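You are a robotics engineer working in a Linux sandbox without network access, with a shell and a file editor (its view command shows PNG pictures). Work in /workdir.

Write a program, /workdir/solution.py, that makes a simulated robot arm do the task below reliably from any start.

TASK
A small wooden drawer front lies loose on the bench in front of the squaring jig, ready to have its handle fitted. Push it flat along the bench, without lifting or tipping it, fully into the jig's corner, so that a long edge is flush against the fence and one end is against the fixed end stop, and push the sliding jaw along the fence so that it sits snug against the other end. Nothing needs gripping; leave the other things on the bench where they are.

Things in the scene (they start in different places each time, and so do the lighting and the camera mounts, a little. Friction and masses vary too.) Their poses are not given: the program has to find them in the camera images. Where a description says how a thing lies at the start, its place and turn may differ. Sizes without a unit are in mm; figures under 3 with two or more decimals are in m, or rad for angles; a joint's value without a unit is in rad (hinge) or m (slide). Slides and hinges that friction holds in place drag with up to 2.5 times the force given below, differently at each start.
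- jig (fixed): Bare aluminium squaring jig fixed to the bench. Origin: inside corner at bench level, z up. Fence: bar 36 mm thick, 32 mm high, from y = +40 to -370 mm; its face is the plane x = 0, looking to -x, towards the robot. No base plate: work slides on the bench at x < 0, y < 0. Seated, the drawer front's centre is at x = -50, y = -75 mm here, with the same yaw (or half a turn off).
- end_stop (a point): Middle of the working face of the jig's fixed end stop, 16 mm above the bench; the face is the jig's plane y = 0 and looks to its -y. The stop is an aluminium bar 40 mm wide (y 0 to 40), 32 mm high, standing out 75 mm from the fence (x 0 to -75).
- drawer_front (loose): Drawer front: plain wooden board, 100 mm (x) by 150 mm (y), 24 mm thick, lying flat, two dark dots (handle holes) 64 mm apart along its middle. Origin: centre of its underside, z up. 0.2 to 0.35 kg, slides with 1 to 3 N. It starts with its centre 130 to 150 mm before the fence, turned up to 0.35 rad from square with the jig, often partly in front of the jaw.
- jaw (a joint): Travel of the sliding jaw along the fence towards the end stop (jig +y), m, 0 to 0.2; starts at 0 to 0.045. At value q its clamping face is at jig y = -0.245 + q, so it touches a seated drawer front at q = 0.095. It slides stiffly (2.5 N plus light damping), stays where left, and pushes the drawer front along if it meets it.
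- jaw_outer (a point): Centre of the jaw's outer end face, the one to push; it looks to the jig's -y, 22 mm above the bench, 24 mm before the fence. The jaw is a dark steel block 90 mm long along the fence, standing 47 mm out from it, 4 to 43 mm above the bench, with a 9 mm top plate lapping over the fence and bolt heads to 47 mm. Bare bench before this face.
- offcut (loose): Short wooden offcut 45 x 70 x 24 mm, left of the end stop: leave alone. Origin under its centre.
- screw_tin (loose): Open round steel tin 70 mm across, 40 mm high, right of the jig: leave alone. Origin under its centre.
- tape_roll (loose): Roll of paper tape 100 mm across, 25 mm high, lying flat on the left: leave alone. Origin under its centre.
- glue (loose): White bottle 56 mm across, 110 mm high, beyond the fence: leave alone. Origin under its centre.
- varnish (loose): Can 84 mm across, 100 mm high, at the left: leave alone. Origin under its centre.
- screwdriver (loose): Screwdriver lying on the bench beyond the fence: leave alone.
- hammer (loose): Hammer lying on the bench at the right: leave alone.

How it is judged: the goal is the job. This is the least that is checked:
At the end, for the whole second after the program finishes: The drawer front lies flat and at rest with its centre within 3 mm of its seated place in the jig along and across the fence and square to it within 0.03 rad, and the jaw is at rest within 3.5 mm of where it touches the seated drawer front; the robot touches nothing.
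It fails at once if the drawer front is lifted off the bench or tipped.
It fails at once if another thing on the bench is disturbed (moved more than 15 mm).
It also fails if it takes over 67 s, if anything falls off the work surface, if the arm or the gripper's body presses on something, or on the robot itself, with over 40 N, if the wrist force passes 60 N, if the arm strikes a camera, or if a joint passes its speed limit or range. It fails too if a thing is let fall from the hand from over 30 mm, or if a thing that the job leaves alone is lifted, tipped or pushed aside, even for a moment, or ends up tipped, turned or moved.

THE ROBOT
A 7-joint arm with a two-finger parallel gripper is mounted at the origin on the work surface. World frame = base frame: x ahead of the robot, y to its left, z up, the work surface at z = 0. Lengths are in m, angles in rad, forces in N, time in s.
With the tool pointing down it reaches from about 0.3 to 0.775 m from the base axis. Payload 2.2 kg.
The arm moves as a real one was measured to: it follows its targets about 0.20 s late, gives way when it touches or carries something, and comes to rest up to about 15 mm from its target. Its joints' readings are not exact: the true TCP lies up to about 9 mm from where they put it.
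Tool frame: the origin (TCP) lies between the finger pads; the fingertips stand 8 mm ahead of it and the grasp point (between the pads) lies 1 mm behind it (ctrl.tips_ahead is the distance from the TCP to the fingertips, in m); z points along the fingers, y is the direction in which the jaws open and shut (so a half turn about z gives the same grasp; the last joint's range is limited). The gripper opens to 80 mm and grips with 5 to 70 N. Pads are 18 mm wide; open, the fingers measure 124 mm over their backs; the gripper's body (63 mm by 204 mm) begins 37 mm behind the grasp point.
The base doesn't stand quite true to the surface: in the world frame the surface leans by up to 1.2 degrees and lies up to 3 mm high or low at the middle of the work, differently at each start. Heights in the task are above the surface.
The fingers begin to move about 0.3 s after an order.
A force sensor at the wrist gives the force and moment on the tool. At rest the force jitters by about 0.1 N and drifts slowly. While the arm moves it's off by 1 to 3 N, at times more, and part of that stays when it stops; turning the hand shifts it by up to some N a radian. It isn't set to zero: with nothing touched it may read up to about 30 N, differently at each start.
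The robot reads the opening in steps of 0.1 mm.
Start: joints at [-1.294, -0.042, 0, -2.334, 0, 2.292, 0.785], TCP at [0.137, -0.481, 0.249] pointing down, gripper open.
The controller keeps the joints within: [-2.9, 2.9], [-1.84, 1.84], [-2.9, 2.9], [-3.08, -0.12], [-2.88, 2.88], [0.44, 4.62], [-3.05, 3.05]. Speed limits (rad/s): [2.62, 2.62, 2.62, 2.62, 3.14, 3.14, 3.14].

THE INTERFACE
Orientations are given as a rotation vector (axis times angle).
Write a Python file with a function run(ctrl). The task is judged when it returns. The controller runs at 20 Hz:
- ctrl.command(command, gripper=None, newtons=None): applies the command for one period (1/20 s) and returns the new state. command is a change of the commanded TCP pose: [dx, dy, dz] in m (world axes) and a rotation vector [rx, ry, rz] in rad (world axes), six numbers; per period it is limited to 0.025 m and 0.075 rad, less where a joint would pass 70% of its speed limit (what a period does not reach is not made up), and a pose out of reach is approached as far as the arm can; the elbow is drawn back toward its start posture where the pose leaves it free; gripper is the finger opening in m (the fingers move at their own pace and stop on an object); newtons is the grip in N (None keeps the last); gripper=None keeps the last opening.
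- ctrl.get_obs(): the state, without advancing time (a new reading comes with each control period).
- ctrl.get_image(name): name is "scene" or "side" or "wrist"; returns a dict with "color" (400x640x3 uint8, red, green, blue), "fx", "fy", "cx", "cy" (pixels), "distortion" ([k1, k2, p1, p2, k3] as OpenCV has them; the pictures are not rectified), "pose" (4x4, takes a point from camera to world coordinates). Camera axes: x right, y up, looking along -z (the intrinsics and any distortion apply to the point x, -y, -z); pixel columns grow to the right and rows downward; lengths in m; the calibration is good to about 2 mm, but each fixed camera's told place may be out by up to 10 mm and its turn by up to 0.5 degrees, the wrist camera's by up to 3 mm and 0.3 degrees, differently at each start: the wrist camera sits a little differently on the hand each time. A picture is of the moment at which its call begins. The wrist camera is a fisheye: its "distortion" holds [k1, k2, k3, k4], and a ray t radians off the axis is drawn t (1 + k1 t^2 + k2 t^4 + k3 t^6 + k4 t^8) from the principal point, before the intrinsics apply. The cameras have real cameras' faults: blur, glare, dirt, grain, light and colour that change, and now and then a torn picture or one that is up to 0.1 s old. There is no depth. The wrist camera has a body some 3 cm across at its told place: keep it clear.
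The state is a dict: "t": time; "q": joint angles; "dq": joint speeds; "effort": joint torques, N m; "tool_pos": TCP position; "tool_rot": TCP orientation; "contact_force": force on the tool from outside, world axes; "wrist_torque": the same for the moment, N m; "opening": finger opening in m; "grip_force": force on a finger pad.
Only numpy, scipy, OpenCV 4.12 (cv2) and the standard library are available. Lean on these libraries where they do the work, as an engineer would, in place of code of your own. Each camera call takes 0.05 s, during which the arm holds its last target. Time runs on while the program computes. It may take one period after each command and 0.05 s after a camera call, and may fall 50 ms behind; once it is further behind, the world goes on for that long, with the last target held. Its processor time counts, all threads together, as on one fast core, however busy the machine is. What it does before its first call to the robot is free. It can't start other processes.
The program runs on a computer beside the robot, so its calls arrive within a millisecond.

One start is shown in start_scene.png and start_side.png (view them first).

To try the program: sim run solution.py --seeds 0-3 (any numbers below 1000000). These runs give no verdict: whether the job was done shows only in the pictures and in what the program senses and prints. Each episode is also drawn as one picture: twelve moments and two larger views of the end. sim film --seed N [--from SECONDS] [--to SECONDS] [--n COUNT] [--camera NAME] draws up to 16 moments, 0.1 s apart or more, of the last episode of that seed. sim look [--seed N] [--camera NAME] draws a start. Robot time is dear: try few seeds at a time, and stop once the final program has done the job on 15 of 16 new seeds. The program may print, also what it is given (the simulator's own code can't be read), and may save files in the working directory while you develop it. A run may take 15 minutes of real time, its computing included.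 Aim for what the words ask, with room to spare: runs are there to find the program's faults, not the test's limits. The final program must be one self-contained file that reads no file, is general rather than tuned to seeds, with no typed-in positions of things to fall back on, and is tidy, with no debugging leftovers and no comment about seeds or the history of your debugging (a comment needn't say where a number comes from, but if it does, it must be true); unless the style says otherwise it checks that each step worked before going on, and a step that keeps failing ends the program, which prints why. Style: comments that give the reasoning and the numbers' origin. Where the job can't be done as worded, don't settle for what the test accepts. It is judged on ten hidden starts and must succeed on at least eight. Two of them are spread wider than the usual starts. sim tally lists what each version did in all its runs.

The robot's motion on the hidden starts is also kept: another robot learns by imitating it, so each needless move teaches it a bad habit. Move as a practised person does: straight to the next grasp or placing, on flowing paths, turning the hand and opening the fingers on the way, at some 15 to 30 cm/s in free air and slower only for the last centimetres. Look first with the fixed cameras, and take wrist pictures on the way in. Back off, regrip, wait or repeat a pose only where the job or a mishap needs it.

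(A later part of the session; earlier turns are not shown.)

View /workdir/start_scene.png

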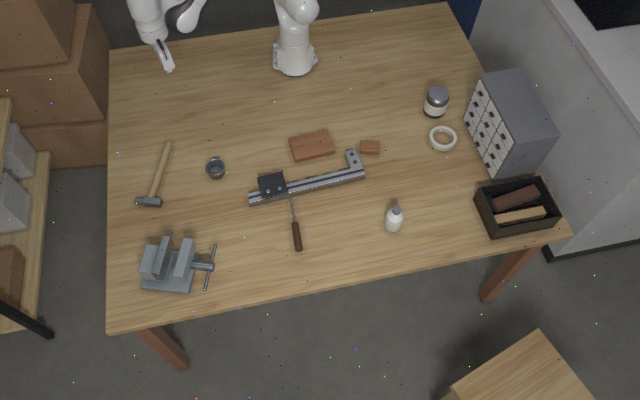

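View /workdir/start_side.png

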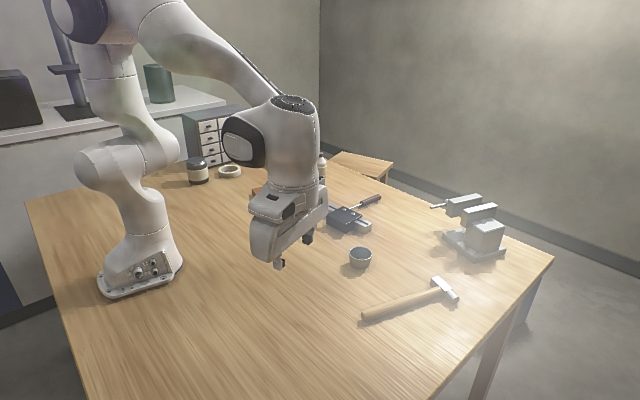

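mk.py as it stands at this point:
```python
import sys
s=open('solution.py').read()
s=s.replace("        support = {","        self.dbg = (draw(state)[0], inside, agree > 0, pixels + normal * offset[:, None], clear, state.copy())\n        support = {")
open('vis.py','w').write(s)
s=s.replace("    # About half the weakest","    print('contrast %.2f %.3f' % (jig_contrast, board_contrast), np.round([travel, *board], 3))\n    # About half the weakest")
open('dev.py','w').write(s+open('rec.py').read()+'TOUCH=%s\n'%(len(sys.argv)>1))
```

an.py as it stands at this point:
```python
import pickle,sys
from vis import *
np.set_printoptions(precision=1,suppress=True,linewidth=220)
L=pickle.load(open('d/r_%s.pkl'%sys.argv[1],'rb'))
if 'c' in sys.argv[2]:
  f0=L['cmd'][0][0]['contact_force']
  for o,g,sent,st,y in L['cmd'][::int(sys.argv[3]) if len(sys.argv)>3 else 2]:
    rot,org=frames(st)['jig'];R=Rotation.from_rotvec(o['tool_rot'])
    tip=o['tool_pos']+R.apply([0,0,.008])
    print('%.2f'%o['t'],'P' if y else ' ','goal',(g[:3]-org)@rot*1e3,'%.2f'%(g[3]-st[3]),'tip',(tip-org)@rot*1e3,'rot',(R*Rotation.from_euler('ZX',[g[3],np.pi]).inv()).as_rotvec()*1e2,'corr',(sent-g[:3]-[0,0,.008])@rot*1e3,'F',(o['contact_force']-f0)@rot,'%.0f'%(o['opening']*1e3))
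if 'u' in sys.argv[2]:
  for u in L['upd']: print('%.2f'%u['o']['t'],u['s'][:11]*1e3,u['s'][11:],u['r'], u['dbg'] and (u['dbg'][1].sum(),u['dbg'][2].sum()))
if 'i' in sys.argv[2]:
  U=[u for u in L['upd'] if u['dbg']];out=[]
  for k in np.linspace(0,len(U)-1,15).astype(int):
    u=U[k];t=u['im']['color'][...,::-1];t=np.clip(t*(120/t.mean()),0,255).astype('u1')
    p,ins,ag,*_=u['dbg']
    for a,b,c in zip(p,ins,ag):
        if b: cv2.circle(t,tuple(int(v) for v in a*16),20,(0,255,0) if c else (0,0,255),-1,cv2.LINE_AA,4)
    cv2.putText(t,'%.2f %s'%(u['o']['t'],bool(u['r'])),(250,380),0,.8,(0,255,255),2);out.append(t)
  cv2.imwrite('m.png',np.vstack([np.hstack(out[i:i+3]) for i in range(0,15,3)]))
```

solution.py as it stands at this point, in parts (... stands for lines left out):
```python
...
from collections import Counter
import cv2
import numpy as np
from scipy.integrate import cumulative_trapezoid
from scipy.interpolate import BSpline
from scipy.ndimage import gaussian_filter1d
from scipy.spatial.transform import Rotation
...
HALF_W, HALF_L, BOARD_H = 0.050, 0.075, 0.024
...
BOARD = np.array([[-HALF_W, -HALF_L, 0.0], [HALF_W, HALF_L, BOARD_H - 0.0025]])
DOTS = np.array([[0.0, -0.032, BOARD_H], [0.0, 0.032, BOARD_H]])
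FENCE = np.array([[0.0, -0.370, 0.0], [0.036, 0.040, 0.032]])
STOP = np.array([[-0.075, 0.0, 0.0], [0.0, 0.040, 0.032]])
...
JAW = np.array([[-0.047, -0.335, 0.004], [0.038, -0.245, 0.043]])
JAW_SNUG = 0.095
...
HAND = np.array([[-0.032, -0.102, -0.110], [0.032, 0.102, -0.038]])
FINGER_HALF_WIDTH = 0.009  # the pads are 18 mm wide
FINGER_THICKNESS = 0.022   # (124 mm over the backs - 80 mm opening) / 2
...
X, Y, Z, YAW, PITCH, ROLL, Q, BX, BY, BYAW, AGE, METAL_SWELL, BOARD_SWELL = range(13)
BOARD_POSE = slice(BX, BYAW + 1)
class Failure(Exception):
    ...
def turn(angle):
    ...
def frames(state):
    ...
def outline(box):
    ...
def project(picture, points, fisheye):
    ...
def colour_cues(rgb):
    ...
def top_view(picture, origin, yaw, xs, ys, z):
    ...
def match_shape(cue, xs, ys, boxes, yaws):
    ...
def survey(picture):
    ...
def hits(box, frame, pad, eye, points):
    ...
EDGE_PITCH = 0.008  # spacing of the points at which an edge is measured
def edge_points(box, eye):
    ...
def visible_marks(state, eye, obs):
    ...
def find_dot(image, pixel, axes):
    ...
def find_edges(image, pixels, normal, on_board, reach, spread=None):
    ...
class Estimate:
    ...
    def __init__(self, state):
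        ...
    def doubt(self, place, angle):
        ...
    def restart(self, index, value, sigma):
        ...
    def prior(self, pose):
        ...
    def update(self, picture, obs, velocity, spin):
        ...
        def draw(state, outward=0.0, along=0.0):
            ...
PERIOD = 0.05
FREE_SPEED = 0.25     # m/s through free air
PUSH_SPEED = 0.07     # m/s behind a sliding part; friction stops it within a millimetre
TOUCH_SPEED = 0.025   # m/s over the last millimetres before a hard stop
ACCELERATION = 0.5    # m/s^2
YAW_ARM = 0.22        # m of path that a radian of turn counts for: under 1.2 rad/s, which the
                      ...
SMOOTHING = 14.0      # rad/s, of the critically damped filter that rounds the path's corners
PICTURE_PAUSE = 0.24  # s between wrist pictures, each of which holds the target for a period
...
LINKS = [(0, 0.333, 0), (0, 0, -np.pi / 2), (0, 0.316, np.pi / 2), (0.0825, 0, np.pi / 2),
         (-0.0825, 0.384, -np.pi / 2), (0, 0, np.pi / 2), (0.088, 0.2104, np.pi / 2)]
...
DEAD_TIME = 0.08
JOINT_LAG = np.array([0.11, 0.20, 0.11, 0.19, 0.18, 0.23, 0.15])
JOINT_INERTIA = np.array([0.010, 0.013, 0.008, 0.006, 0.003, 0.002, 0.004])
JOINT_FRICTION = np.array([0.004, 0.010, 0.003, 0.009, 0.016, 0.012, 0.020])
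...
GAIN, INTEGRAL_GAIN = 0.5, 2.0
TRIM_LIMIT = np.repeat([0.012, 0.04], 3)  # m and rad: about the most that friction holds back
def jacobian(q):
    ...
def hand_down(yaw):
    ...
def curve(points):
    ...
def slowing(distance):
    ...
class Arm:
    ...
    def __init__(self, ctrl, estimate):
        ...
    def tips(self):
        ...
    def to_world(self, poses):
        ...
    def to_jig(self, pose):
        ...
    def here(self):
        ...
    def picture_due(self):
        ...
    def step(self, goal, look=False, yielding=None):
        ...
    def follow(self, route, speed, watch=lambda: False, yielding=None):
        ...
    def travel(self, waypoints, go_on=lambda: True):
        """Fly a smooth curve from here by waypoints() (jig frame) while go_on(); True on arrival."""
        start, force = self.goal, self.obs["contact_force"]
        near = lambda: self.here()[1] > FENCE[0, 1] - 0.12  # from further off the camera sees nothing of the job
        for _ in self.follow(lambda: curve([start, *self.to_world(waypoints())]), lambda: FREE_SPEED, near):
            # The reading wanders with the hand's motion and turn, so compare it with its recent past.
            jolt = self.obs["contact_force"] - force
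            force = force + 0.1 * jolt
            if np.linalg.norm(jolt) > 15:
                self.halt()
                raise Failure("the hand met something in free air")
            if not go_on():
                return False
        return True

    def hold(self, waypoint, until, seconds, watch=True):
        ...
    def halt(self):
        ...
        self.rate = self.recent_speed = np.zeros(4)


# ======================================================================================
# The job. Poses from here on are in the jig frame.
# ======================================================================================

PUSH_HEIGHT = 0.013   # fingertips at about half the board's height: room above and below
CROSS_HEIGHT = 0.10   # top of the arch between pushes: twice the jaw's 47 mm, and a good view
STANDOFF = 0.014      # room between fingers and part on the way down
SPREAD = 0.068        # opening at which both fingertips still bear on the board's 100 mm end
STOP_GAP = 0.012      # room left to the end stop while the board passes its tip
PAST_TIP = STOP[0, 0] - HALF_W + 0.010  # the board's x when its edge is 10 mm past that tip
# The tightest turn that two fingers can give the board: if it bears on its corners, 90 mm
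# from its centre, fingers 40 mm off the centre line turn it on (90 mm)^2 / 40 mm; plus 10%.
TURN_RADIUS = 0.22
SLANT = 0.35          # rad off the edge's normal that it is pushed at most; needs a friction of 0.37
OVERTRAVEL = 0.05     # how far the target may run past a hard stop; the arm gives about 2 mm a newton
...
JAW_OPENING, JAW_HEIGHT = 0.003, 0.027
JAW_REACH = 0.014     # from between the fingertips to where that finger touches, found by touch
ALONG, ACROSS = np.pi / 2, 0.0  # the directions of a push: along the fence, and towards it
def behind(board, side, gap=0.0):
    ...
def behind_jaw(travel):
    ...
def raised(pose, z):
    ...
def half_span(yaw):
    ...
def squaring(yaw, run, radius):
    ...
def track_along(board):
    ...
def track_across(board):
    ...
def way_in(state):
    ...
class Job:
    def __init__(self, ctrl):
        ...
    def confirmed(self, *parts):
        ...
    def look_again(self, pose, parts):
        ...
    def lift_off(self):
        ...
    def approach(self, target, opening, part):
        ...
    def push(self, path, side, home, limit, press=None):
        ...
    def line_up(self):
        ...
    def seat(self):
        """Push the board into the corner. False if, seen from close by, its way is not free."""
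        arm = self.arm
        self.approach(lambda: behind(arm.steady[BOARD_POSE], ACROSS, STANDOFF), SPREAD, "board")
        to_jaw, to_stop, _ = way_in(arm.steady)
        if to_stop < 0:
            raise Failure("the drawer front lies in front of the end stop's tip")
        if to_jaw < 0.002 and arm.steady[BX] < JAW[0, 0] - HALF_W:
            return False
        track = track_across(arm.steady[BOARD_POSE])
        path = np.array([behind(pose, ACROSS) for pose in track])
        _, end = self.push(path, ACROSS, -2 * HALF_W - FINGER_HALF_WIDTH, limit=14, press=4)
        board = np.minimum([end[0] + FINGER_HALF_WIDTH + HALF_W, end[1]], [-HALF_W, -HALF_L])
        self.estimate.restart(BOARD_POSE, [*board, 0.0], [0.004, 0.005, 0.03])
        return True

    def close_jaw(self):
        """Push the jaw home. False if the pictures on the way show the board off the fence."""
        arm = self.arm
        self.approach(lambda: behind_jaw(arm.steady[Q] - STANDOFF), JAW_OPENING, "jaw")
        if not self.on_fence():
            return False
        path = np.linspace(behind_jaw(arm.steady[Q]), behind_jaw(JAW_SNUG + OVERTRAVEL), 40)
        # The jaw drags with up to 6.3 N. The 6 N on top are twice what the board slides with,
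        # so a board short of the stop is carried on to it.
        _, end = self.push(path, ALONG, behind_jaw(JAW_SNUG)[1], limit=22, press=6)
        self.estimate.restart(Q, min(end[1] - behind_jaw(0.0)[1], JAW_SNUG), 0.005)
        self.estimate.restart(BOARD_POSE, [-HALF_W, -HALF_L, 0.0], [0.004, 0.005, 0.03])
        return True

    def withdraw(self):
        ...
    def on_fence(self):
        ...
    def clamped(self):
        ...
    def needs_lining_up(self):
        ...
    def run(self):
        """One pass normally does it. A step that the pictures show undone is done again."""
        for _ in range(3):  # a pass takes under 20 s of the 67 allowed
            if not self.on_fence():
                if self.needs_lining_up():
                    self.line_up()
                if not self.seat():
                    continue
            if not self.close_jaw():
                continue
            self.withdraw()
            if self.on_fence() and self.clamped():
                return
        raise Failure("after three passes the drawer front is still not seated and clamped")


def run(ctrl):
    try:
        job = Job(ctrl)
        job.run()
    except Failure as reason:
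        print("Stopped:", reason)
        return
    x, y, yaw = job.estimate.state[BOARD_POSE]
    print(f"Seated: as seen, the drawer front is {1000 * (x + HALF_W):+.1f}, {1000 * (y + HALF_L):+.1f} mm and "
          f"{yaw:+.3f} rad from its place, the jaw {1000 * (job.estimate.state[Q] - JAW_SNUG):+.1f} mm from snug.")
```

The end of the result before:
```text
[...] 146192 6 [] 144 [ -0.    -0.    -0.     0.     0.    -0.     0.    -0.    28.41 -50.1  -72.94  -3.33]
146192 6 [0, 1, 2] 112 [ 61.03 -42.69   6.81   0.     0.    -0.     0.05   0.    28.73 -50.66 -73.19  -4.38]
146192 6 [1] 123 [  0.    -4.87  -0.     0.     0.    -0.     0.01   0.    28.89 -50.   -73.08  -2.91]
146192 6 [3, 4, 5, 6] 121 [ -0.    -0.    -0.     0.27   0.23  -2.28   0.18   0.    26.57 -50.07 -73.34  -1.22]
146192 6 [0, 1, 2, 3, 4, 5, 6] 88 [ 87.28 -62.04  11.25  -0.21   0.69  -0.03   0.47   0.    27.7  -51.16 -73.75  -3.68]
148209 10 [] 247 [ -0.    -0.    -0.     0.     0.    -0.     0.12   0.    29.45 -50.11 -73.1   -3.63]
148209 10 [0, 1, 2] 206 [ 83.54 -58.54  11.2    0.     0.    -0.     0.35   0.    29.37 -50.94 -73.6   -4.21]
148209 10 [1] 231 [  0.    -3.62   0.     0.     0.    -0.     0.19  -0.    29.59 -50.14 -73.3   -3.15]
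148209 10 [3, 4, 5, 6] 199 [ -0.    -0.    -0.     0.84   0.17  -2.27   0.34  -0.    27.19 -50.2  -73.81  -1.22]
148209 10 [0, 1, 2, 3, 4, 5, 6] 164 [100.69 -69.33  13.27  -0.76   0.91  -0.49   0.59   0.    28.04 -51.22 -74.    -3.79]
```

```bash
cd /workdir; python3 - <<'E'
s=open('solution.py').read()
s=s.replace('''PUSH_HEIGHT = 0.013   # fingertips at about half the board's height: room above and below
''','''PUSH_HEIGHT = 0.014   # half the board's height, plus the 2 mm by which touch found the bench higher than seen
''')
s=s.replace('''                self.halt()
                raise Failure("the hand met''','''                raise Failure("the hand met''')
s=s.replace('''        """Push the jaw home. False if the pictures on the way show the board off the fence."""''','''        """Push the jaw home; True if the stop was felt there. It is left open if the pictures
        on the way show the board off the fence."""''')
s=s.replace("        _, end = self.push(path, ALONG, behind_jaw","        done, end = self.push(path, ALONG, behind_jaw")
s=s.replace('''[0.004, 0.005, 0.03])
        return True

    def withdraw''','''[0.004, 0.005, 0.03])
        self.withdraw()
        return done

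    def withdraw''')
s=s.replace('''            if not self.close_jaw():
                continue
            self.withdraw()
            if self.on_fence() and self.clamped():''','''            if self.close_jaw() and self.on_fence() and self.clamped():''')
a=s.index("def run(ctrl):");b=s.index("    x, y, yaw = job.estimate")
s=s[:a]+'''def run(ctrl):
    job = None
    try:
        job = Job(ctrl)
        job.run()
    except Failure as reason:
        print("Stopped:", reason)
        if job is not None:  # do not leave the hand pressing on whatever stopped it
            job.arm.halt()
            for _ in range(10):
                job.arm.step(job.arm.goal)
        return
'''+s[b:]
open('solution.py','w').write(s)
E
python3 mk.py; sim run dev.py --seeds 3-8
```

```text
seed 3: ran (19.4 s)
  peaks (forces smoothed over 0.04 s; joint_speed as a share of its limit): {'wrist_N': 11.63, 'joint_speed': 0.43}
  printed:
    contrast 0.22 0.072 [ 0.007 -0.138 -0.141  0.175]
    push 4.8-6.6 [684.0, 181.1, 2.1, 35.3, -31.1, -13.3, 4.8, -142.0, -139.7, 157.7] [7, 7, 3] True to_go 2.2 z 11.6..16.8
    push 9.2-11.8 [680.5, 184.9, 8.2, 38.0, -34.0, 2.0, 6.0, -146.9, -87.3, 6.1] [7, 9, 3] True to_go -1.2 z 8.7..16.4
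    push 14.1-16.7 [681.6, 180.8, 1.0, 32.9, -31.5, 2.8, 6.5, -50.5, -71.4, -4.2] [7, 6, 5] True to_go 1.2 z 27.6..30.6
    Seated: as seen, the drawer front is -0.7, +2.6 mm and -0.001 rad from its place, the jaw +1.6 mm from snug.
    log 143824 pictures 28 / 31
seed 4: ran (13.7 s)
  peaks (forces smoothed over 0.04 s; joint_speed as a share of its limit): {'wrist_N': 12.16, 'joint_speed': 0.3}
  printed:
    contrast 0.20 0.069 [ 0.026 -0.143 -0.108  0.28 ]
    push 3.8-6.6 [663.3, 121.2, 1.9, -94.4, 15.7, -11.0, 30.1, -142.6, -108.0, 252.2] [5, 5, 2] True to_go 0.3 z 10.2..16.1
    push 8.7-11.0 [662.2, 118.1, 0.1, -99.3, 10.5, -5.7, 30.2, -50.2, -71.5, -5.0] [7, 6, 6] True to_go 1.1 z 27.0..28.7
    Seated: as seen, the drawer front is -0.0, +2.5 mm and -0.005 rad from its place, the jaw +2.2 mm from snug.
    log 148209 pictures 17 / 20
seed 5: ran (18.65 s)
  peaks (forces smoothed over 0.04 s; joint_speed as a share of its limit): {'wrist_N': 13.21, 'joint_speed': 0.44}
  printed:
    contrast 0.22 0.080 [ 0.003 -0.139 -0.15  -0.35 ]
    push 4.1-6.2 [627.5, 128.1, 0.9, -37.8, -15.5, -4.1, 3.7, -140.7, -146.2, -327.5] [6, 8, 2] True to_go 3.9 z 14.3..16.6
    push 8.8-11.1 [628.9, 127.2, 7.3, -41.7, -14.7, 20.6, 4.9, -130.2, -91.2, -68.3] [9, 9, 3] True to_go 1.2 z 11.0..15.8
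    push 13.3-15.9 [629.1, 126.0, -0.8, -47.3, -11.0, 18.1, 4.9, -50.1, -75.5, -10.3] [7, 5, 5] True to_go 2.5 z 27.9..29.1
    Seated: as seen, the drawer front is -0.3, +2.5 mm and -0.008 rad from its place, the jaw +1.9 mm from snug.
    log 145787 pictures 29 / 31
seed 6: ran (18.2 s)
  peaks (forces smoothed over 0.04 s; joint_speed as a share of its limit): {'wrist_N': 13.02, 'joint_speed': 0.45}
  printed:
    contrast 0.21 0.080 [ 0.042 -0.138 -0.123  0.175]
    push 4.8-6.2 [596.3, 225.9, 8.5, -17.5, -12.5, -5.6, 44.3, -136.7, -121.8, 118.9] [7, 7, 3] True to_go 1.7 z 10.4..15.3
    push 8.8-11.3 [593.1, 228.1, 12.7, -20.1, -4.6, 8.0, 46.1, -139.1, -86.0, 12.1] [9, 9, 3] True to_go -2.2 z 10.6..16.0
    push 13.3-15.5 [595.0, 222.2, 9.0, -23.1, -3.4, 8.1, 47.1, -50.7, -71.9, -4.9] [6, 5, 5] True to_go -1.3 z 26.5..27.7
    Seated: as seen, the drawer front is -0.7, +2.9 mm and -0.001 rad from its place, the jaw +2.2 mm from snug.
    log 147274 pictures 27 / 30
seed 7: ran (19.6 s)
  peaks (forces smoothed over 0.04 s; joint_speed as a share of its limit): {'wrist_N': 13.54, 'joint_speed': 0.46}
  printed:
    contrast 0.19 0.066 [ 0.01  -0.131 -0.187  0.245]
    push 4.6-7.1 [578.9, 200.1, 1.7, -63.7, -11.0, -7.1, 14.2, -134.0, -187.8, 213.3] [6, 6, 3] True to_go 2.5 z 11.5..15.6
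    push 9.7-12.2 [576.5, 206.0, 10.1, -56.2, -8.8, 19.8, 15.8, -141.9, -87.3, 3.0] [9, 9, 3] True to_go -0.2 z 10.9..15.8
    push 14.3-16.9 [575.0, 202.7, 6.3, -58.6, -12.0, 19.2, 16.1, -50.1, -72.6, -5.5] [7, 6, 5] True to_go 1.5 z 29.5..30.3
    Seated: as seen, the drawer front is -0.2, +2.5 mm and -0.003 rad from its place, the jaw +2.1 mm from snug.
    log 142866 pictures 27 / 30
seed 8: ran (18.95 s)
  peaks (forces smoothed over 0.04 s; joint_speed as a share of its limit): {'wrist_N': 13.46, 'joint_speed': 0.42}
  printed:
    contrast 0.23 0.087 [ 0.008 -0.168 -0.157  0.   ]
    push 4.4-6.1 [695.9, 112.9, -0.7, -70.4, -9.7, -17.9, 7.3, -149.0, -154.3, -11.5] [6, 6, 3] True to_go 3.2 z 11.2..15.7
    push 8.8-11.4 [692.0, 119.0, 5.4, -70.0, -10.6, -9.9, 8.6, -146.1, -89.7, -3.1] [7, 9, 3] True to_go -1.4 z 9.2..17.1
    push 13.7-16.2 [691.8, 115.2, -2.4, -68.9, -10.0, -9.7, 9.1, -50.6, -72.5, -6.6] [7, 6, 4] True to_go 1.2 z 28.6..30.7
    Seated: as seen, the drawer front is -0.6, +2.3 mm and -0.007 rad from its place, the jaw +1.5 mm from snug.
    log 149474 pictures 27 / 31
seed 3 drawn, picture: /workdir/pics/film_24_3.png
seed 4 drawn, picture: /workdir/pics/film_24_4.png
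seed 5 drawn, picture: /workdir/pics/film_24_5.png
seed 6 drawn, picture: /workdir/pics/film_24_6.png
seed 7 drawn, picture: /workdir/pics/film_24_7.png
seed 8 drawn, picture: /workdir/pics/film_24_8.png
6 run
```

View /workdir/pics/film_24_5.png

```bash
cd /workdir; cat > ends.py <<'E'
import pickle,sys,cv2,numpy as np
out=[]
for k in sys.argv[1:]:
    L=pickle.load(open('d/r_%s.pkl'%k,'rb'));t=L['end'][0]['color'][30:290,60:440,::-1];t=np.clip(t*(130/t.mean()),0,255).astype('u1')
    out.append(cv2.resize(t,None,fx=1.65,fy=1.65,interpolation=cv2.INTER_CUBIC))
while len(out)%3: out.append(out[0]*0)
cv2.imwrite('m.png',np.vstack([np.hstack(out[i:i+3]) for i in range(0,len(out),3)]))
E
python3 ends.py 143824 148209 145787 147274 142866 149474; python3 an.py 145787 c 2 | awk '$1>3.4'; python3 -c "
import pickle,numpy as np
for k in (143824,145787,149474):
  L=pickle.load(open('d/r_%d.pkl'%k,'rb'));t=np.array([c[0]['t'] for c in L['cmd']]);print(t[0],np.unique(np.diff(t).round(2),return_counts=True))"
```

View /workdir/m.png

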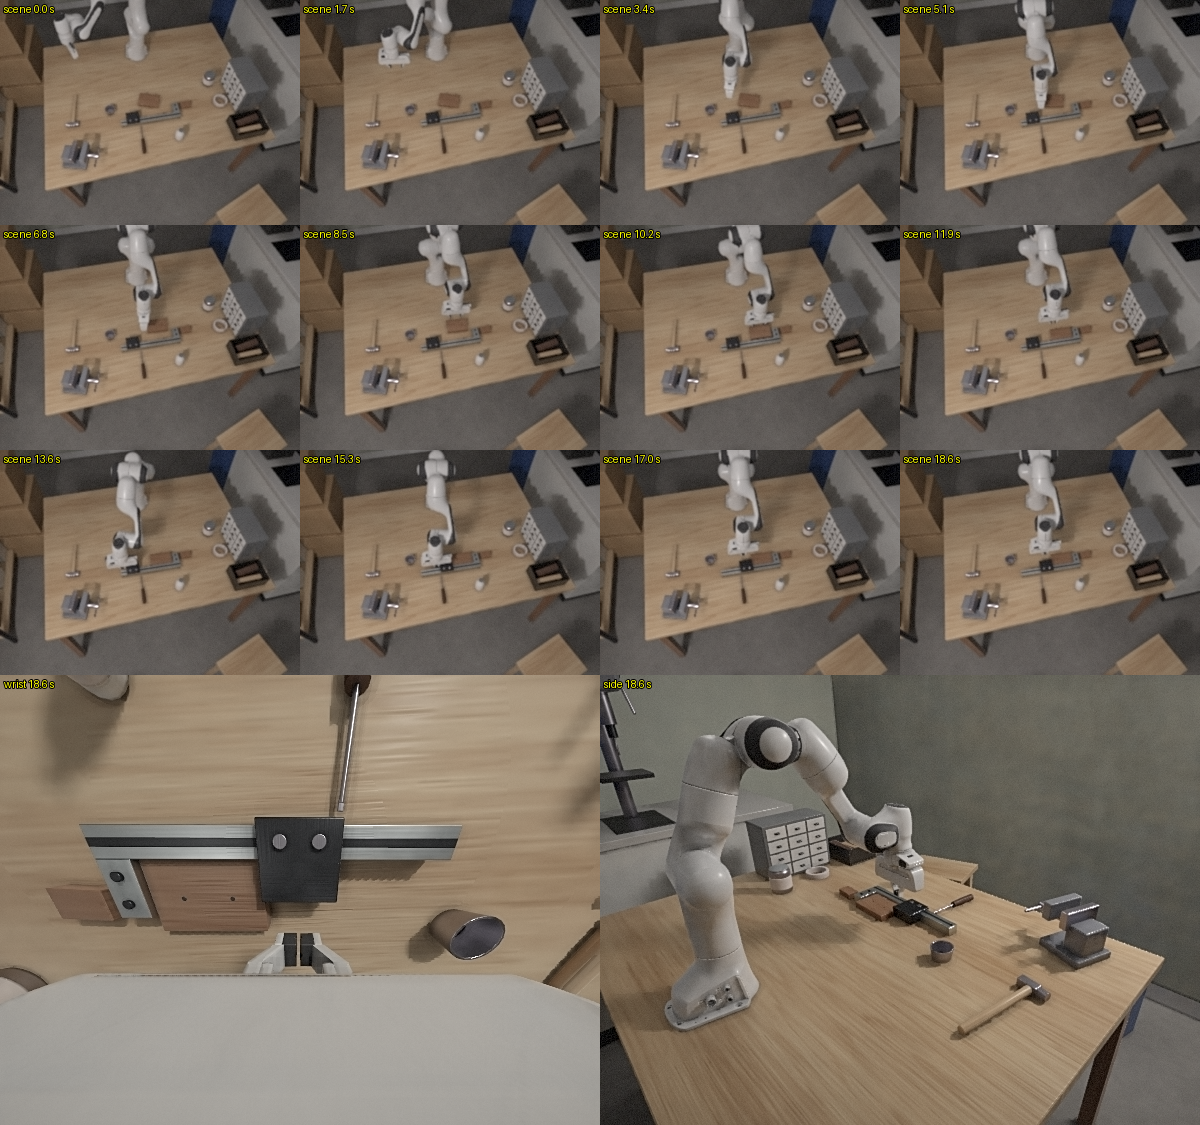

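```text
3.55   goal [-174.  -244.3   68.4] 1.25 tip [-174.4 -245.6   82.3] rot [ 0.2 -1.4 -0.2] corr [ 12.1  -0.1 -21.7] F [ 1.2 -2.1  0.6] 68
3.65   goal [-172.8 -241.5   53.7] 1.25 tip [-172.1 -241.    63.2] rot [ 0.5 -1.3  0. ] corr [  9.   -0.2 -21.4] F [ 0.   0.5 -1.9] 68
3.80   goal [-171.9 -239.9   34. ] 1.25 tip [-171.3 -239.5   41.9] rot [ 1.  -0.5  0.1] corr [  8.1  -1.3 -15.1] F [ 0.5 -2.1 -0.6] 68
3.90   goal [-171.6 -239.6   24.9] 1.25 tip [-170.7 -239.9   30.9] rot [ 0.9 -0.2  0. ] corr [ 7.  -1.2 -9.8] F [ 0.3 -0.7 -1.9] 68
4.00   goal [-171.7 -239.4   18.7] 1.24 tip [-170.2 -240.    23.1] rot [ 0.8 -0.1 -0.1] corr [ 6.2 -1.6 -3.8] F [ 1.1 -1.3 -0.3] 68
4.15 P goal [-171.5 -239.2   15. ] 1.24 tip [-170.9 -239.7   16.6] rot [ 0.5  0.4 -0.2] corr [ 1.6  0.3 -1.9] F [-0.5 -1.7 -0.5] 68
4.25 P goal [-170.6 -237.2   14.3] 1.24 tip [-171.4 -239.2   15.4] rot [ 0.4  0.7 -0.2] corr [ 2.9  4.7 -1.2] F [ 0.3 -1.4  0.2] 68
4.35 P goal [-169.  -232.7   14.1] 1.24 tip [-170.9 -237.1   15.2] rot [ 0.3  0.8 -0.4] corr [ 3.7  5.1 -0.9] F [ 0.6 -1.6  0.8] 68
4.45 P goal [-166.7 -227.7   14. ] 1.25 tip [-170.  -232.5   15.2] rot [ 0.2  0.8 -1.2] corr [ 4.9  3.7 -2.4] F [ 0.4 -0.6  0.7] 68
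4.55 P goal [-163.9 -223.2   14. ] 1.27 tip [-168.  -226.7   15.3] rot [ 0.1  0.7 -1.7] corr [ 5.6  4.  -3.2] F [-0.8 -3.3  0. ] 68
4.65 P goal [-160.9 -219.    14. ] 1.29 tip [-164.9 -221.1   15.2] rot [ 0.1  0.5 -1.6] corr [ 6.   4.2 -3.6] F [ 0.7 -1.1 -0.1] 68
4.75 P goal [-157.8 -214.8   14. ] 1.31 tip [-161.2 -216.3   15.1] rot [ 0.   0.2 -0.9] corr [ 6.   4.3 -3.8] F [-0.2 -0.7  1.1] 68
4.85 P goal [-154.9 -210.6   14. ] 1.33 tip [-157.9 -212.3   14.9] rot [-0.   0.1 -0.6] corr [ 5.7  4.4 -4. ] F [-1.3 -1.3  0.4] 68
4.95 P goal [-152.  -206.4   14. ] 1.35 tip [-154.9 -208.5   14.6] rot [-0.1  0.2 -0.8] corr [ 5.6  4.5 -4. ] F [-0.7 -1.6  0.6] 68
5.05 P goal [-149.2 -202.1   14. ] 1.37 tip [-152.  -204.6   14.5] rot [-0.1  0.2 -1. ] corr [ 5.6  4.6 -4. ] F [-0.3 -1.2  0.4] 68
5.15 P goal [-146.5 -197.7   14. ] 1.39 tip [-149.2 -200.6   14.4] rot [-0.1  0.1 -1.1] corr [ 5.6  4.7 -4. ] F [ 1.2 -1.6  1.5] 68
5.25 P goal [-144.  -193.3   14. ] 1.42 tip [-146.4 -196.5   14.4] rot [-0.2  0.1 -1.2] corr [ 5.5  4.7 -4. ] F [ 0.1 -2.   1.4] 68
5.35 P goal [-141.5 -188.9   14. ] 1.44 tip [-143.8 -192.4   14.4] rot [-0.2  0.1 -1.2] corr [ 5.4  4.6 -4. ] F [ 0.4 -1.4  0.2] 68
5.45 P goal [-139.3 -184.8   14. ] 1.46 tip [-141.3 -188.2   14.4] rot [-0.2  0.  -1.1] corr [ 5.   3.5 -3.7] F [ 0.2 -2.  -0.5] 68
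5.55 P goal [-137.6 -181.6   14. ] 1.47 tip [-139.  -184.3   14.4] rot [-0.3 -0.  -0.8] corr [ 4.6  1.9 -3. ] F [ 1.  -2.2  0.1] 68
5.65 P goal [-136.5 -179.2   14. ] 1.48 tip [-137.1 -181.3   14.4] rot [-0.3 -0.2 -0.5] corr [ 4.2  1.2 -2.6] F [-0.3 -2.1  0. ] 68
5.75 P goal [-135.5 -177.3   14. ] 1.49 tip [-136.  -179.2   14.4] rot [-0.3 -0.3 -0.6] corr [ 3.9  1.  -2.5] F [ 0.6 -1.6  0.7] 68
5.85 P goal [-134.7 -175.6   14. ] 1.50 tip [-135.3 -177.8   14.4] rot [-0.3 -0.3 -0.7] corr [ 3.8  0.9 -2.5] F [ 0.7 -2.6  1.3] 68
5.95   goal [-135.  -179.6   14.4] 1.50 tip [-134.6 -176.5   14.4] rot [-0.3 -0.4 -0.3] corr [  2.3 -18.1  -2.1] F [-0.1 -2.2  0.6] 68
6.05   goal [-135.  -186.1   14.4] 1.50 tip [-134.2 -177.7   14.5] rot [-0.4 -0.4  0. ] corr [ 2.  -6.5 -1.6] F [ 1.2 -0.9  0.2] 68
6.15   goal [-135.  -189.3   14.4] 1.50 tip [-134.5 -184.8   14.3] rot [-0.7 -0.3  0.3] corr [ 1.4 -6.7 -1.6] F [ 0.2 -1.3 -0.1] 68
6.30   goal [-134.9 -190.5   17.9] 1.50 tip [-135.1 -192.6   14. ] rot [-0.6 -0.1 -0.1] corr [-0.1 -4.5 10.6] F [-0.7 -1.8 -0.7] 68
6.40   goal [-134.9 -190.7   23.8] 1.50 tip [-134.9 -195.1   15.7] rot [-0.5  0.2 -0.8] corr [-0.3 -3.1 20.4] F [ 0.2 -1.7 -0.9] 68
6.55   goal [-135.7 -189.8   44.2] 1.49 tip [-133.  -195.    26.7] rot [-0.3  0.6 -0.1] corr [-2.3 -0.7 33.1] F [ 0.1 -1.9 -2.3] 68
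6.65   goal [-137.2 -187.8   58.9] 1.45 tip [-130.  -194.3   44.5] rot [-0.   1.   0.8] corr [-10.1   8.   30. ] F [ 2.7 -0.6  1.1] 68
6.75   goal [-139.9 -183.6   71.9] 1.39 tip [-129.4 -192.    64. ] rot [0.2 1.2 3.6] corr [-17.7   9.1  18.9] F [ 1.6 -4.3  1.1] 68
6.90   goal [-146.4 -173.3   85.1] 1.24 tip [-139.3 -180.1   82.6] rot [0.6 1.  6.7] corr [-19.6   8.7   5.2] F [ 1.  -1.6 -0.9] 68
7.00   goal [-150.4 -166.8   89.9] 1.15 tip [-150.  -169.8   86.3] rot [0.7 1.4 8.1] corr [-15.8   8.1   5.2] F [ 1.  -0.8  0.4] 68
7.15   goal [-157.6 -155.9   93.7] 0.98 tip [-159.9 -160.    87.9] rot [0.4 1.9 8.5] corr [-7.8  5.1  6.3] F [-2.1 -1.3  0.2] 68
7.25   goal [-162.1 -149.4   94.8] 0.88 tip [-160.9 -154.7   90.3] rot [-0.   1.   7.9] corr [-6.8  6.9  7.5] F [ 0.2 -2.2  1.2] 68
7.35   goal [-166.3 -142.5   95.7] 0.78 tip [-161.4 -149.3   93. ] rot [-0.2  0.1  7.7] corr [-8.3  7.9  6.5] F [ 0.3 -1.5  0.9] 68
7.50   goal [-173.4 -131.6   95.8] 0.61 tip [-166.7 -138.7   95.2] rot [-0.2 -0.4  7.7] corr [-9.4  7.6  4. ] F [ 2.1 -1.8  0.6] 68
7.60   goal [-177.6 -125.1   95. ] 0.51 tip [-172.4 -130.3   94.9] rot [-0.2 -0.4  8.4] corr [-10.1   8.3   2.8] F [-0.2 -1.5 -0.1] 68
7.75   goal [-184.6 -113.8   91.8] 0.34 tip [-180.6 -119.3   92.7] rot [-0.3 -0.3  9.2] corr [-10.3   6.   -1.1] F [-0.1 -0.5 -0.3] 68
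7.85   goal [-188.6 -107.3   88.7] 0.24 tip [-186.4 -112.1   89.4] rot [-0.3 -0.2  8.8] corr [-13.    6.4  -9.5] F [-0.1 -2.  -0.4] 68
7.95   goal [-192.5 -101.3   83.8] 0.15 tip [-193.2 -106.2   85.5] rot [-0.2  0.4  7.9] corr [-12.    5.6 -14.1] F [ 0.5 -0.7 -0.1] 68
8.10   goal [-197.9  -93.5   69.9] 0.03 tip [-201.6  -98.    76.1] rot [0.1 0.4 5.2] corr [ -5.3   3.2 -19. ] F [-0.4 -1.   0.7] 68
8.20   goal [-200.1  -90.6   58.9] -0.02 tip [-204.9  -92.9   66.1] rot [0.1 0.2 3.3] corr [  1.6   2.9 -20.8] F [-1.2 -0.4 -0.3] 68
8.35   goal [-201.6  -88.3   39.4] -0.05 tip [-205.3  -88.6   49.9] rot [ 0.2 -0.9  1.5] corr [ 11.1   2.6 -14.5] F [-0.4 -0.3  0.1] 68
8.45   goal [-202.   -87.6   29.4] -0.06 tip [-201.9  -87.3   39.6] rot [ 0.3 -1.8  1.1] corr [ 10.8   2.7 -10. ] F [ 0.1 -0.1 -0.6] 68
8.55   goal [-202.4  -87.2   21.6] -0.07 tip [-199.3  -87.1   30.8] rot [ 0.3 -1.8  0.8] corr [ 8.4  2.6 -7.4] F [ 0.6  0.5 -0.2] 68
8.70   goal [-202.5  -86.8   15.6] -0.07 tip [-199.5  -87.    20.4] rot [ 0.2 -0.6  0.6] corr [ 4.   2.3 -0.8] F [ 1.  -1.4 -0.6] 68
8.80   goal [-202.6  -86.5   14.4] -0.07 tip [-200.7  -86.9   16.9] rot [ 0.1 -0.   0.7] corr [ 0.2  1.9 -0.7] F [-0.2 -0.3  0.1] 68
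8.90 P goal [-201.8  -86.3   14. ] -0.07 tip [-201.8  -86.5   15.3] rot [0.1 0.3 0.9] corr [ 6.   1.1 -1.4] F [-0.1 -0.8  0.2] 68
9.00 P goal [-198.1  -86.5   13.9] -0.07 tip [-201.8  -86.2   15. ] rot [0.1 0.4 0.9] corr [ 8.7  0.1 -3.1] F [-0.9 -1.1  0.1] 68
9.10 P goal [-192.7  -86.7   13.9] -0.07 tip [-199.1  -86.2   14.9] rot [0.1 0.3 0.6] corr [ 9.1  0.7 -2.9] F [-1.8 -0.9  0.4] 68
9.20 P goal [-187.3  -86.8   13.9] -0.05 tip [-194.1  -85.9   14.8] rot [ 0.   0.4 -0.6] corr [ 8.4  1.7 -2.9] F [-0.5 -1.3  0.2] 68
9.30 P goal [-182.2  -86.7   13.9] -0.04 tip [-188.6  -85.    14.8] rot [ 0.   0.4 -1. ] corr [ 8.1  0.9 -3.2] F [-1.  -1.2  0.8] 68
9.40 P goal [-176.9  -86.6   13.9] -0.02 tip [-183.8  -84.3   14.7] rot [ 0.   0.4 -0.9] corr [ 9.   1.3 -3.8] F [-0.8 -0.6 -0.1] 68
9.50 P goal [-170.8  -85.8   13.9] -0.01 tip [-179.   -83.6   14.6] rot [ 0.1  0.3 -0.1] corr [10.1  0.9 -4. ] F [-1.4 -1.7  0.7] 68
9.60 P goal [-164.3  -84.5   13.9] -0.00 tip [-173.3  -82.7   14.5] rot [0.1 0.3 0.1] corr [10.5  0.5 -4. ] F [-1.1 -1.6  1.5] 68
9.70 P goal [-157.6  -83.    13.9] -0.00 tip [-166.9  -81.8   14.4] rot [ 0.   0.4 -0.1] corr [10.6  0.1 -4.1] F [-0.7 -0.4  1.2] 68
9.80 P goal [-150.8  -81.5   13.9] -0.00 tip [-160.   -81.3   14.4] rot [ 0.   0.3 -0.2] corr [10.6  0.1 -4.2] F [-0.8 -1.7  0.5] 68
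9.90 P goal [-144.   -79.9   13.9] -0.00 tip [-153.   -80.9   14.3] rot [-0.   0.3 -0.3] corr [10.6  0.4 -4.3] F [-1.3 -0.2  0.9] 68
10.00 P goal [-137.2  -78.4   13.9] -0.00 tip [-146.1  -80.    14.2] rot [-0.   0.2 -0.4] corr [10.6  0.8 -4.4] F [-1.5 -0.9  1.1] 68
10.10 P goal [-130.4  -76.8   13.9] -0.00 tip [-139.3  -78.9   14.2] rot [-0.   0.2 -0.4] corr [10.6  1.2 -4.5] F [-1.3 -0.4  1.2] 68
10.20 P goal [-123.5  -75.2   13.9] -0.00 tip [-132.4  -77.9   14.1] rot [-0.   0.2 -0.4] corr [10.5  1.7 -4.6] F [-1.  -0.5  0.5] 68
10.30 P goal [-116.8  -73.7   13.9] -0.00 tip [-125.6  -76.9   14. ] rot [-0.   0.2 -0.4] corr [10.1  2.1 -4.4] F [-1.3 -0.8 -0.3] 68
10.40 P goal [-111.1  -72.6   13.9] -0.00 tip [-118.8  -75.9   14. ] rot [-0.   0.2 -0.4] corr [ 7.5  1.2 -3.4] F [-1.5 -0.9  0.6] 68
10.50 P goal [-107.1  -72.1   13.9] -0.00 tip [-112.8  -75.    13.9] rot [-0.   0.  -0.4] corr [ 5.7  1.2 -3.4] F [-0.7 -0.   0.5] 68
10.60 P goal [-104.1  -72.    13.9] -0.00 tip [-110.3  -74.5   13.7] rot [-0.1  0.3 -0.4] corr [ 5.1  1.3 -3.4] F [-4.3 -1.3  2.9] 68
10.70 P goal [-101.4  -71.9   13.9] -0.00 tip [-110.3  -74.5   13.7] rot [-0.1  0.7 -0.4] corr [ 4.9  1.8 -3.2] F [-5.2 -1.9  3. ] 68
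10.80 P goal [-98.8 -71.9  13.9] -0.00 tip [-110.2  -74.5   13.7] rot [-0.1  0.9 -0.4] corr [ 4.9  2.4 -3.2] F [-6.1 -2.2  3.5] 68
10.90   goal [-116.3  -74.5   13.7] -0.00 tip [-110.2  -74.5   13.7] rot [-0.1  1.  -0.4] corr [-7.2  2.2  4.2] F [-6.7 -2.3  3.6] 68
11.00   goal [-121.1  -74.5   13.7] -0.00 tip [-110.9  -74.5   13.3] rot [-0.  -0.1 -0.4] corr [-4.7  1.7  2.2] F [ 0.3 -0.6  1. ] 68
11.10   goal [-123.1  -74.5   13.7] -0.00 tip [-114.4  -74.8   11. ] rot [ 0.1 -0.9 -0.3] corr [-6.8  1.4  2. ] F [-0.  -0.3 -0.2] 68
11.25   goal [-124.3  -74.7   18.1] 0.00 tip [-121.2  -75.3    8.9] rot [ 0.  -0.1 -0.2] corr [-6.5  1.6 15.6] F [-0.7 -0.6 -0.6] 68
11.35   goal [-124.5  -74.8   24.4] 0.00 tip [-121.6  -74.9   13. ] rot [ 0.1 -0.3 -0.1] corr [-5.5  1.1 26.3] F [-0.3 -0.8 -1. ] 68
11.50   goal [-123.5  -77.6   44.9] 0.00 tip [-118.8  -74.2   29.4] rot [ 0.1 -0.3  0.2] corr [-5.9 -4.5 38. ] F [-1.   0.3 -1.7] 62
11.60   goal [-121.2  -84.    60. ] 0.00 tip [-116.4  -74.7   49.2] rot [-0.   0.2  0.1] corr [ -7.8 -17.7  31.9] F [0.2 1.6 0.8] 52
11.70   goal [-116.3  -97.9   73.5] 0.00 tip [-115.1  -81.    69.1] rot [-0.2  0.6 -0. ] corr [ -0.9 -23.4  23.2] F [-0.6  1.   2. ] 42
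11.85   goal [-105.4 -130.3   87.3] -0.00 tip [-109.5 -109.3   89.6] rot [-0.5 -0.2  0.3] corr [  1.1 -22.6   8.8] F [ 0.3 -1.   2.7] 27
11.95   goal [ -98.2 -151.5   91.9] -0.00 tip [-105.8 -135.7   94.5] rot [-0.7 -0.6  0.5] corr [  1.  -25.2  -3.9] F [-0.1 -1.3  0.6] 17
12.10   goal [ -85.4 -188.6   95.6] -0.00 tip [-101.6 -171.5   94.3] rot [-0.6  0.3  0.4] corr [  4.7 -18.1  -6.9] F [-0.5  0.6  0.5] 4
12.20   goal [ -77.9 -210.7   96.5] -0.00 tip [ -93.7 -193.9   93.6] rot [-0.4  0.8  0.5] corr [ 11.1 -22.5  -6.1] F [ 0.4 -2.   1.5] 3
12.30   goal [ -70.1 -233.4   96.3] -0.00 tip [ -83.1 -214.2   93.8] rot [-0.3  0.5  0.4] corr [ 12.8 -24.   -6.6] F [-1.5  1.1  0.3] 3
12.45   goal [ -56.9 -270.1   94.4] -0.00 tip [ -66.  -247.4   95.1] rot [-0.2  0.2  0.4] corr [ 11.6 -22.8  -8.7] F [-0.3 -1.  -0.1] 3
12.55   goal [ -49.6 -291.3   91.4] -0.00 tip [ -56.4 -272.    94.3] rot [-0.2  0.1  0.3] corr [ 10.7 -25.  -13.5] F [ 0.1 -1.4 -0.9] 3
12.70   goal [ -39.  -322.7   81.8] -0.00 tip [ -47.  -306.9   87.2] rot [-0.1  0.2  0.1] corr [  9.6 -17.3 -17.9] F [-0.5 -0.5  0.1] 3
12.80   goal [ -34.  -337.5   73.9] -0.00 tip [ -40.9 -327.8   78.6] rot [-0.1  0.2  0. ] corr [ 11.8 -14.1 -18.7] F [ 0.6 -2.1  0.6] 3
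12.90   goal [ -30.6 -347.8   63.7] -0.00 tip [ -35.9 -342.8   68.8] rot [-0.2  0.2  0. ] corr [ 11.5  -8.5 -17.9] F [-0.9 -1.5 -1.3] 3
13.05   goal [ -27.2 -356.6   47.2] 0.00 tip [ -28.1 -355.7   54.4] rot [-0.4 -0.1  0.1] corr [  8.7  -2.3 -11.1] F [-0.5 -1.1 -0.1] 3
13.15   goal [ -26.5 -358.3   38.8] 0.00 tip [ -25.  -358.4   44.1] rot [-0.6 -0.5  0.2] corr [ 5.6 -1.2 -9.9] F [-0.7 -0.3 -1. ] 3
13.30   goal [ -26.6 -358.3   30.7] 0.00 tip [ -25.1 -357.6   31.9] rot [-0.5 -0.4  0.3] corr [ 3.4 -1.  -0.7] F [-0.7 -0.1 -0.8] 3
13.40 P goal [ -26.6 -357.9   29. ] 0.00 tip [ -26.4 -357.2   28.4] rot [-0.4  0.   0.3] corr [0.3 1.8 0.3] F [-0.8 -0.4 -0.3] 3
13.50 P goal [ -26.7 -355.6   28.3] 0.00 tip [ -26.6 -357.2   28.1] rot [-0.4  0.1  0.3] corr [0.3 7.9 5.2] F [-0.5 -1.3  0.2] 3
13.60 P goal [ -26.7 -350.6   28.1] 0.00 tip [ -25.8 -355.    28.2] rot [-0.1  0.   0.2] corr [0.6 8.6 7.7] F [-0.6 -0.7  0.4] 3
13.70 P goal [ -26.7 -344.4   28. ] 0.00 tip [ -24.3 -350.4   28.2] rot [ 0.3 -0.1 -0.1] corr [-0.4  8.6  8.2] F [-3.7 -5.6  0.5] 3
13.80 P goal [ -26.7 -337.7   28. ] 0.00 tip [ -24.4 -349.6   28.4] rot [ 0.3 -0.1 -0.5] corr [-1.4  8.6  8.1] F [-1.7 -5.6 -0.7] 3
13.90 P goal [ -26.7 -330.8   28. ] 0.00 tip [ -24.4 -348.7   28.3] rot [ 0.2 -0.3 -0.9] corr [-1.9  8.5  8. ] F [-1.6 -6.7  0. ] 3
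14.00 P goal [ -26.7 -323.8   28. ] 0.00 tip [ -24.4 -345.3   28.4] rot [ 0.1 -0.5 -1.1] corr [-2.4  8.5  7.9] F [-1.7 -7.   1.2] 3
14.10 P goal [ -26.7 -316.8   28. ] 0.00 tip [ -24.3 -339.3   28.4] rot [ 0.1 -0.4 -1. ] corr [-2.9  8.5  7.7] F [-2.9 -6.1  0.5] 3
14.20 P goal [ -26.7 -309.8   28. ] 0.00 tip [ -24.3 -331.7   28.3] rot [ 0.2 -0.3 -0.8] corr [-3.4  8.5  7.6] F [-1.6 -6.1  0.3] 3
14.30 P goal [ -26.7 -302.8   28.1] 0.00 tip [ -24.4 -323.8   28.3] rot [ 0.3 -0.3 -0.7] corr [-4.   8.6  7.5] F [-1.  -6.4  0.1] 3
14.40 P goal [ -26.7 -295.8   28.1] 0.00 tip [ -24.4 -316.    28.3] rot [ 0.3 -0.3 -0.7] corr [-4.5  8.6  7.3] F [-0.6 -7.2  1.1] 3
14.50 P goal [ -26.7 -288.8   28.1] 0.00 tip [ -24.4 -308.7   28.2] rot [ 0.4 -0.3 -0.7] corr [-5.   8.6  7.2] F [-1.  -7.   0.7] 3
14.60 P goal [ -26.7 -281.8   28.1] 0.00 tip [ -24.4 -301.5   28.2] rot [ 0.5 -0.4 -0.7] corr [-5.6  8.6  7. ] F [-0.5 -7.3  0.3] 3
14.70 P goal [ -26.7 -274.8   28.1] 0.00 tip [ -24.4 -294.3   28.2] rot [ 0.5 -0.4 -0.7] corr [-6.1  8.6  6.9] F [-0.4 -6.5  0.6] 3
14.80 P goal [ -26.8 -267.8   28.1] 0.00 tip [ -24.4 -287.2   28.2] rot [ 0.6 -0.4 -0.7] corr [-6.7  8.6  6.7] F [-0.3 -7.5  0.1] 3
14.90 P goal [ -26.8 -260.8   28.1] 0.00 tip [ -24.4 -279.9   28.2] rot [ 0.6 -0.4 -0.7] corr [-7.2  8.6  6.6] F [-0.  -7.5 -0.6] 3
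15.00 P goal [ -26.8 -253.8   28.1] 0.00 tip [ -24.5 -272.7   28.2] rot [ 0.5 -0.3 -0.6] corr [-7.7  8.6  6.4] F [ 1.2 -6.2  0.4] 3
15.10 P goal [ -26.8 -247.5   28.1] 0.00 tip [ -24.5 -265.6   28.2] rot [ 0.4 -0.3 -0.5] corr [-8.6  6.1  5.5] F [ 0.8 -5.8  0.1] 3
15.20 P goal [ -26.8 -242.9   28.1] 0.00 tip [ -24.5 -259.2   28.1] rot [ 0.4 -0.3 -0.5] corr [-9.2  4.6  4.6] F [ 0.  -7.3  0.7] 3
15.30 P goal [ -26.8 -239.6   28.1] 0.00 tip [ -24.6 -256.8   28.1] rot [ 0.1 -0.2 -0.5] corr [-9.5  4.4  4.3] F [ 1.8 -7.6  1. ] 3
15.40 P goal [ -26.8 -236.8   28.1] 0.00 tip [ -24.5 -256.7   28.2] rot [ 0.  -0.3 -0.6] corr [-9.9  4.3  4.1] F [ 2.1 -9.7  0.4] 3
15.50 P goal [ -26.8 -234.2   28.1] 0.00 tip [ -24.5 -256.6   28.2] rot [-0.1 -0.2 -0.5] corr [-10.2   4.3   4.1] F [  2.1 -11.    0.5] 3
15.60 P goal [ -26.8 -231.7   28.1] 0.00 tip [ -24.5 -256.6   28.2] rot [-0.2 -0.2 -0.5] corr [-10.7   4.3   4.1] F [  2.4 -11.7   0.1] 3
15.70 P goal [ -26.8 -229.2   28.1] 0.00 tip [ -24.5 -256.5   28.2] rot [-0.3 -0.3 -0.5] corr [-11.1   4.3   4. ] F [  2.6 -13.3   0.1] 3
15.80   goal [ -24.5 -262.5   28.2] 0.00 tip [ -24.5 -256.6   28.2] rot [-0.4 -0.3 -0.5] corr [-8.6 -7.5  1.2] F [  3.4 -12.5   0.2] 3
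15.90   goal [ -24.5 -267.4   28.2] 0.00 tip [ -25.2 -258.5   28.1] rot [-0.2 -0.2  0.3] corr [-8.  -4.6  2.8] F [-0.9 -0.7 -0.3] 3
16.05   goal [ -24.6 -269.4   29.4] 0.00 tip [ -27.5 -266.7   27. ] rot [ 0.3 -0.1  1.4] corr [-7.3 -5.9 14.7] F [-0.4 -0.9 -0.3] 3
16.15   goal [ -24.7 -269.2   32.4] 0.00 tip [ -28.1 -272.5   27.9] rot [ 0.3 -0.2  0.7] corr [-8.  -1.4 21.9] F [-0.2 -2.4  0.2] 3
16.25   goal [ -25.1 -268.6   40.3] 0.00 tip [ -27.8 -274.1   32.7] rot [ 0.4 -0.1  0.4] corr [-8.3  3.8 30.5] F [-0.6 -2.2 -1. ] 3
16.40   goal [ -28.1 -262.6   62.9] 0.00 tip [ -24.9 -268.8   51.1] rot [0.9 0.2 0.8] corr [-15.2  13.3  34.2] F [-0.4 -2.7 -1. ] 3
16.50   goal [ -31.9 -254.1   77.1] 0.00 tip [ -22.9 -261.3   70.8] rot [1.1 0.2 0.7] corr [-22.2  16.9  28.6] F [ 0.9 -0.8  0.9] 3
16.65   goal [ -40.5 -234.3   94.3] 0.00 tip [ -30.3 -244.2   93.5] rot [0.9 0.3 0.4] corr [-27.7  14.2  13.1] F [-0.5 -1.5  1.7] 3
16.75   goal [ -45.7 -222.5  100.8] 0.00 tip [ -42.2 -229.8   99.2] rot [0.7 1.2 0.2] corr [-23.4  12.5   6.9] F [-1.1 -0.5  1.8] 3
16.85   goal [ -50.4 -211.9  104.9] 0.00 tip [ -52.5 -217.2  100.4] rot [0.6 2.  0.2] corr [-16.5   9.2   6.6] F [-1.2 -0.6 -0.4] 3
17.00   goal [ -56.7 -198.4  108. ] 0.00 tip [ -57.5 -203.6  102.2] rot [0.2 0.6 0. ] corr [-10.8   4.1   6.4] F [0.4 0.  1.5] 3
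17.10   goal [ -58.9 -193.5  109. ] -0.00 tip [ -58.7 -197.   104.4] rot [ 0.1  0.  -0.1] corr [-10.4   1.7   5.7] F [ 0.1 -0.5  0.2] 3
17.25   goal [ -60.  -190.7  109.6] -0.00 tip [ -59.8 -191.8  107. ] rot [ 0.2 -0.3 -0.1] corr [-9.  -0.3  5.2] F [ 0.1 -0.3  0.7] 3
0.1 (array([0.05, 0.1 ]), array([294,  32]))
0.1 (array([0.05, 0.1 ]), array([281,  31]))
0.1 (array([0.05, 0.1 ]), array([287,  31]))
```

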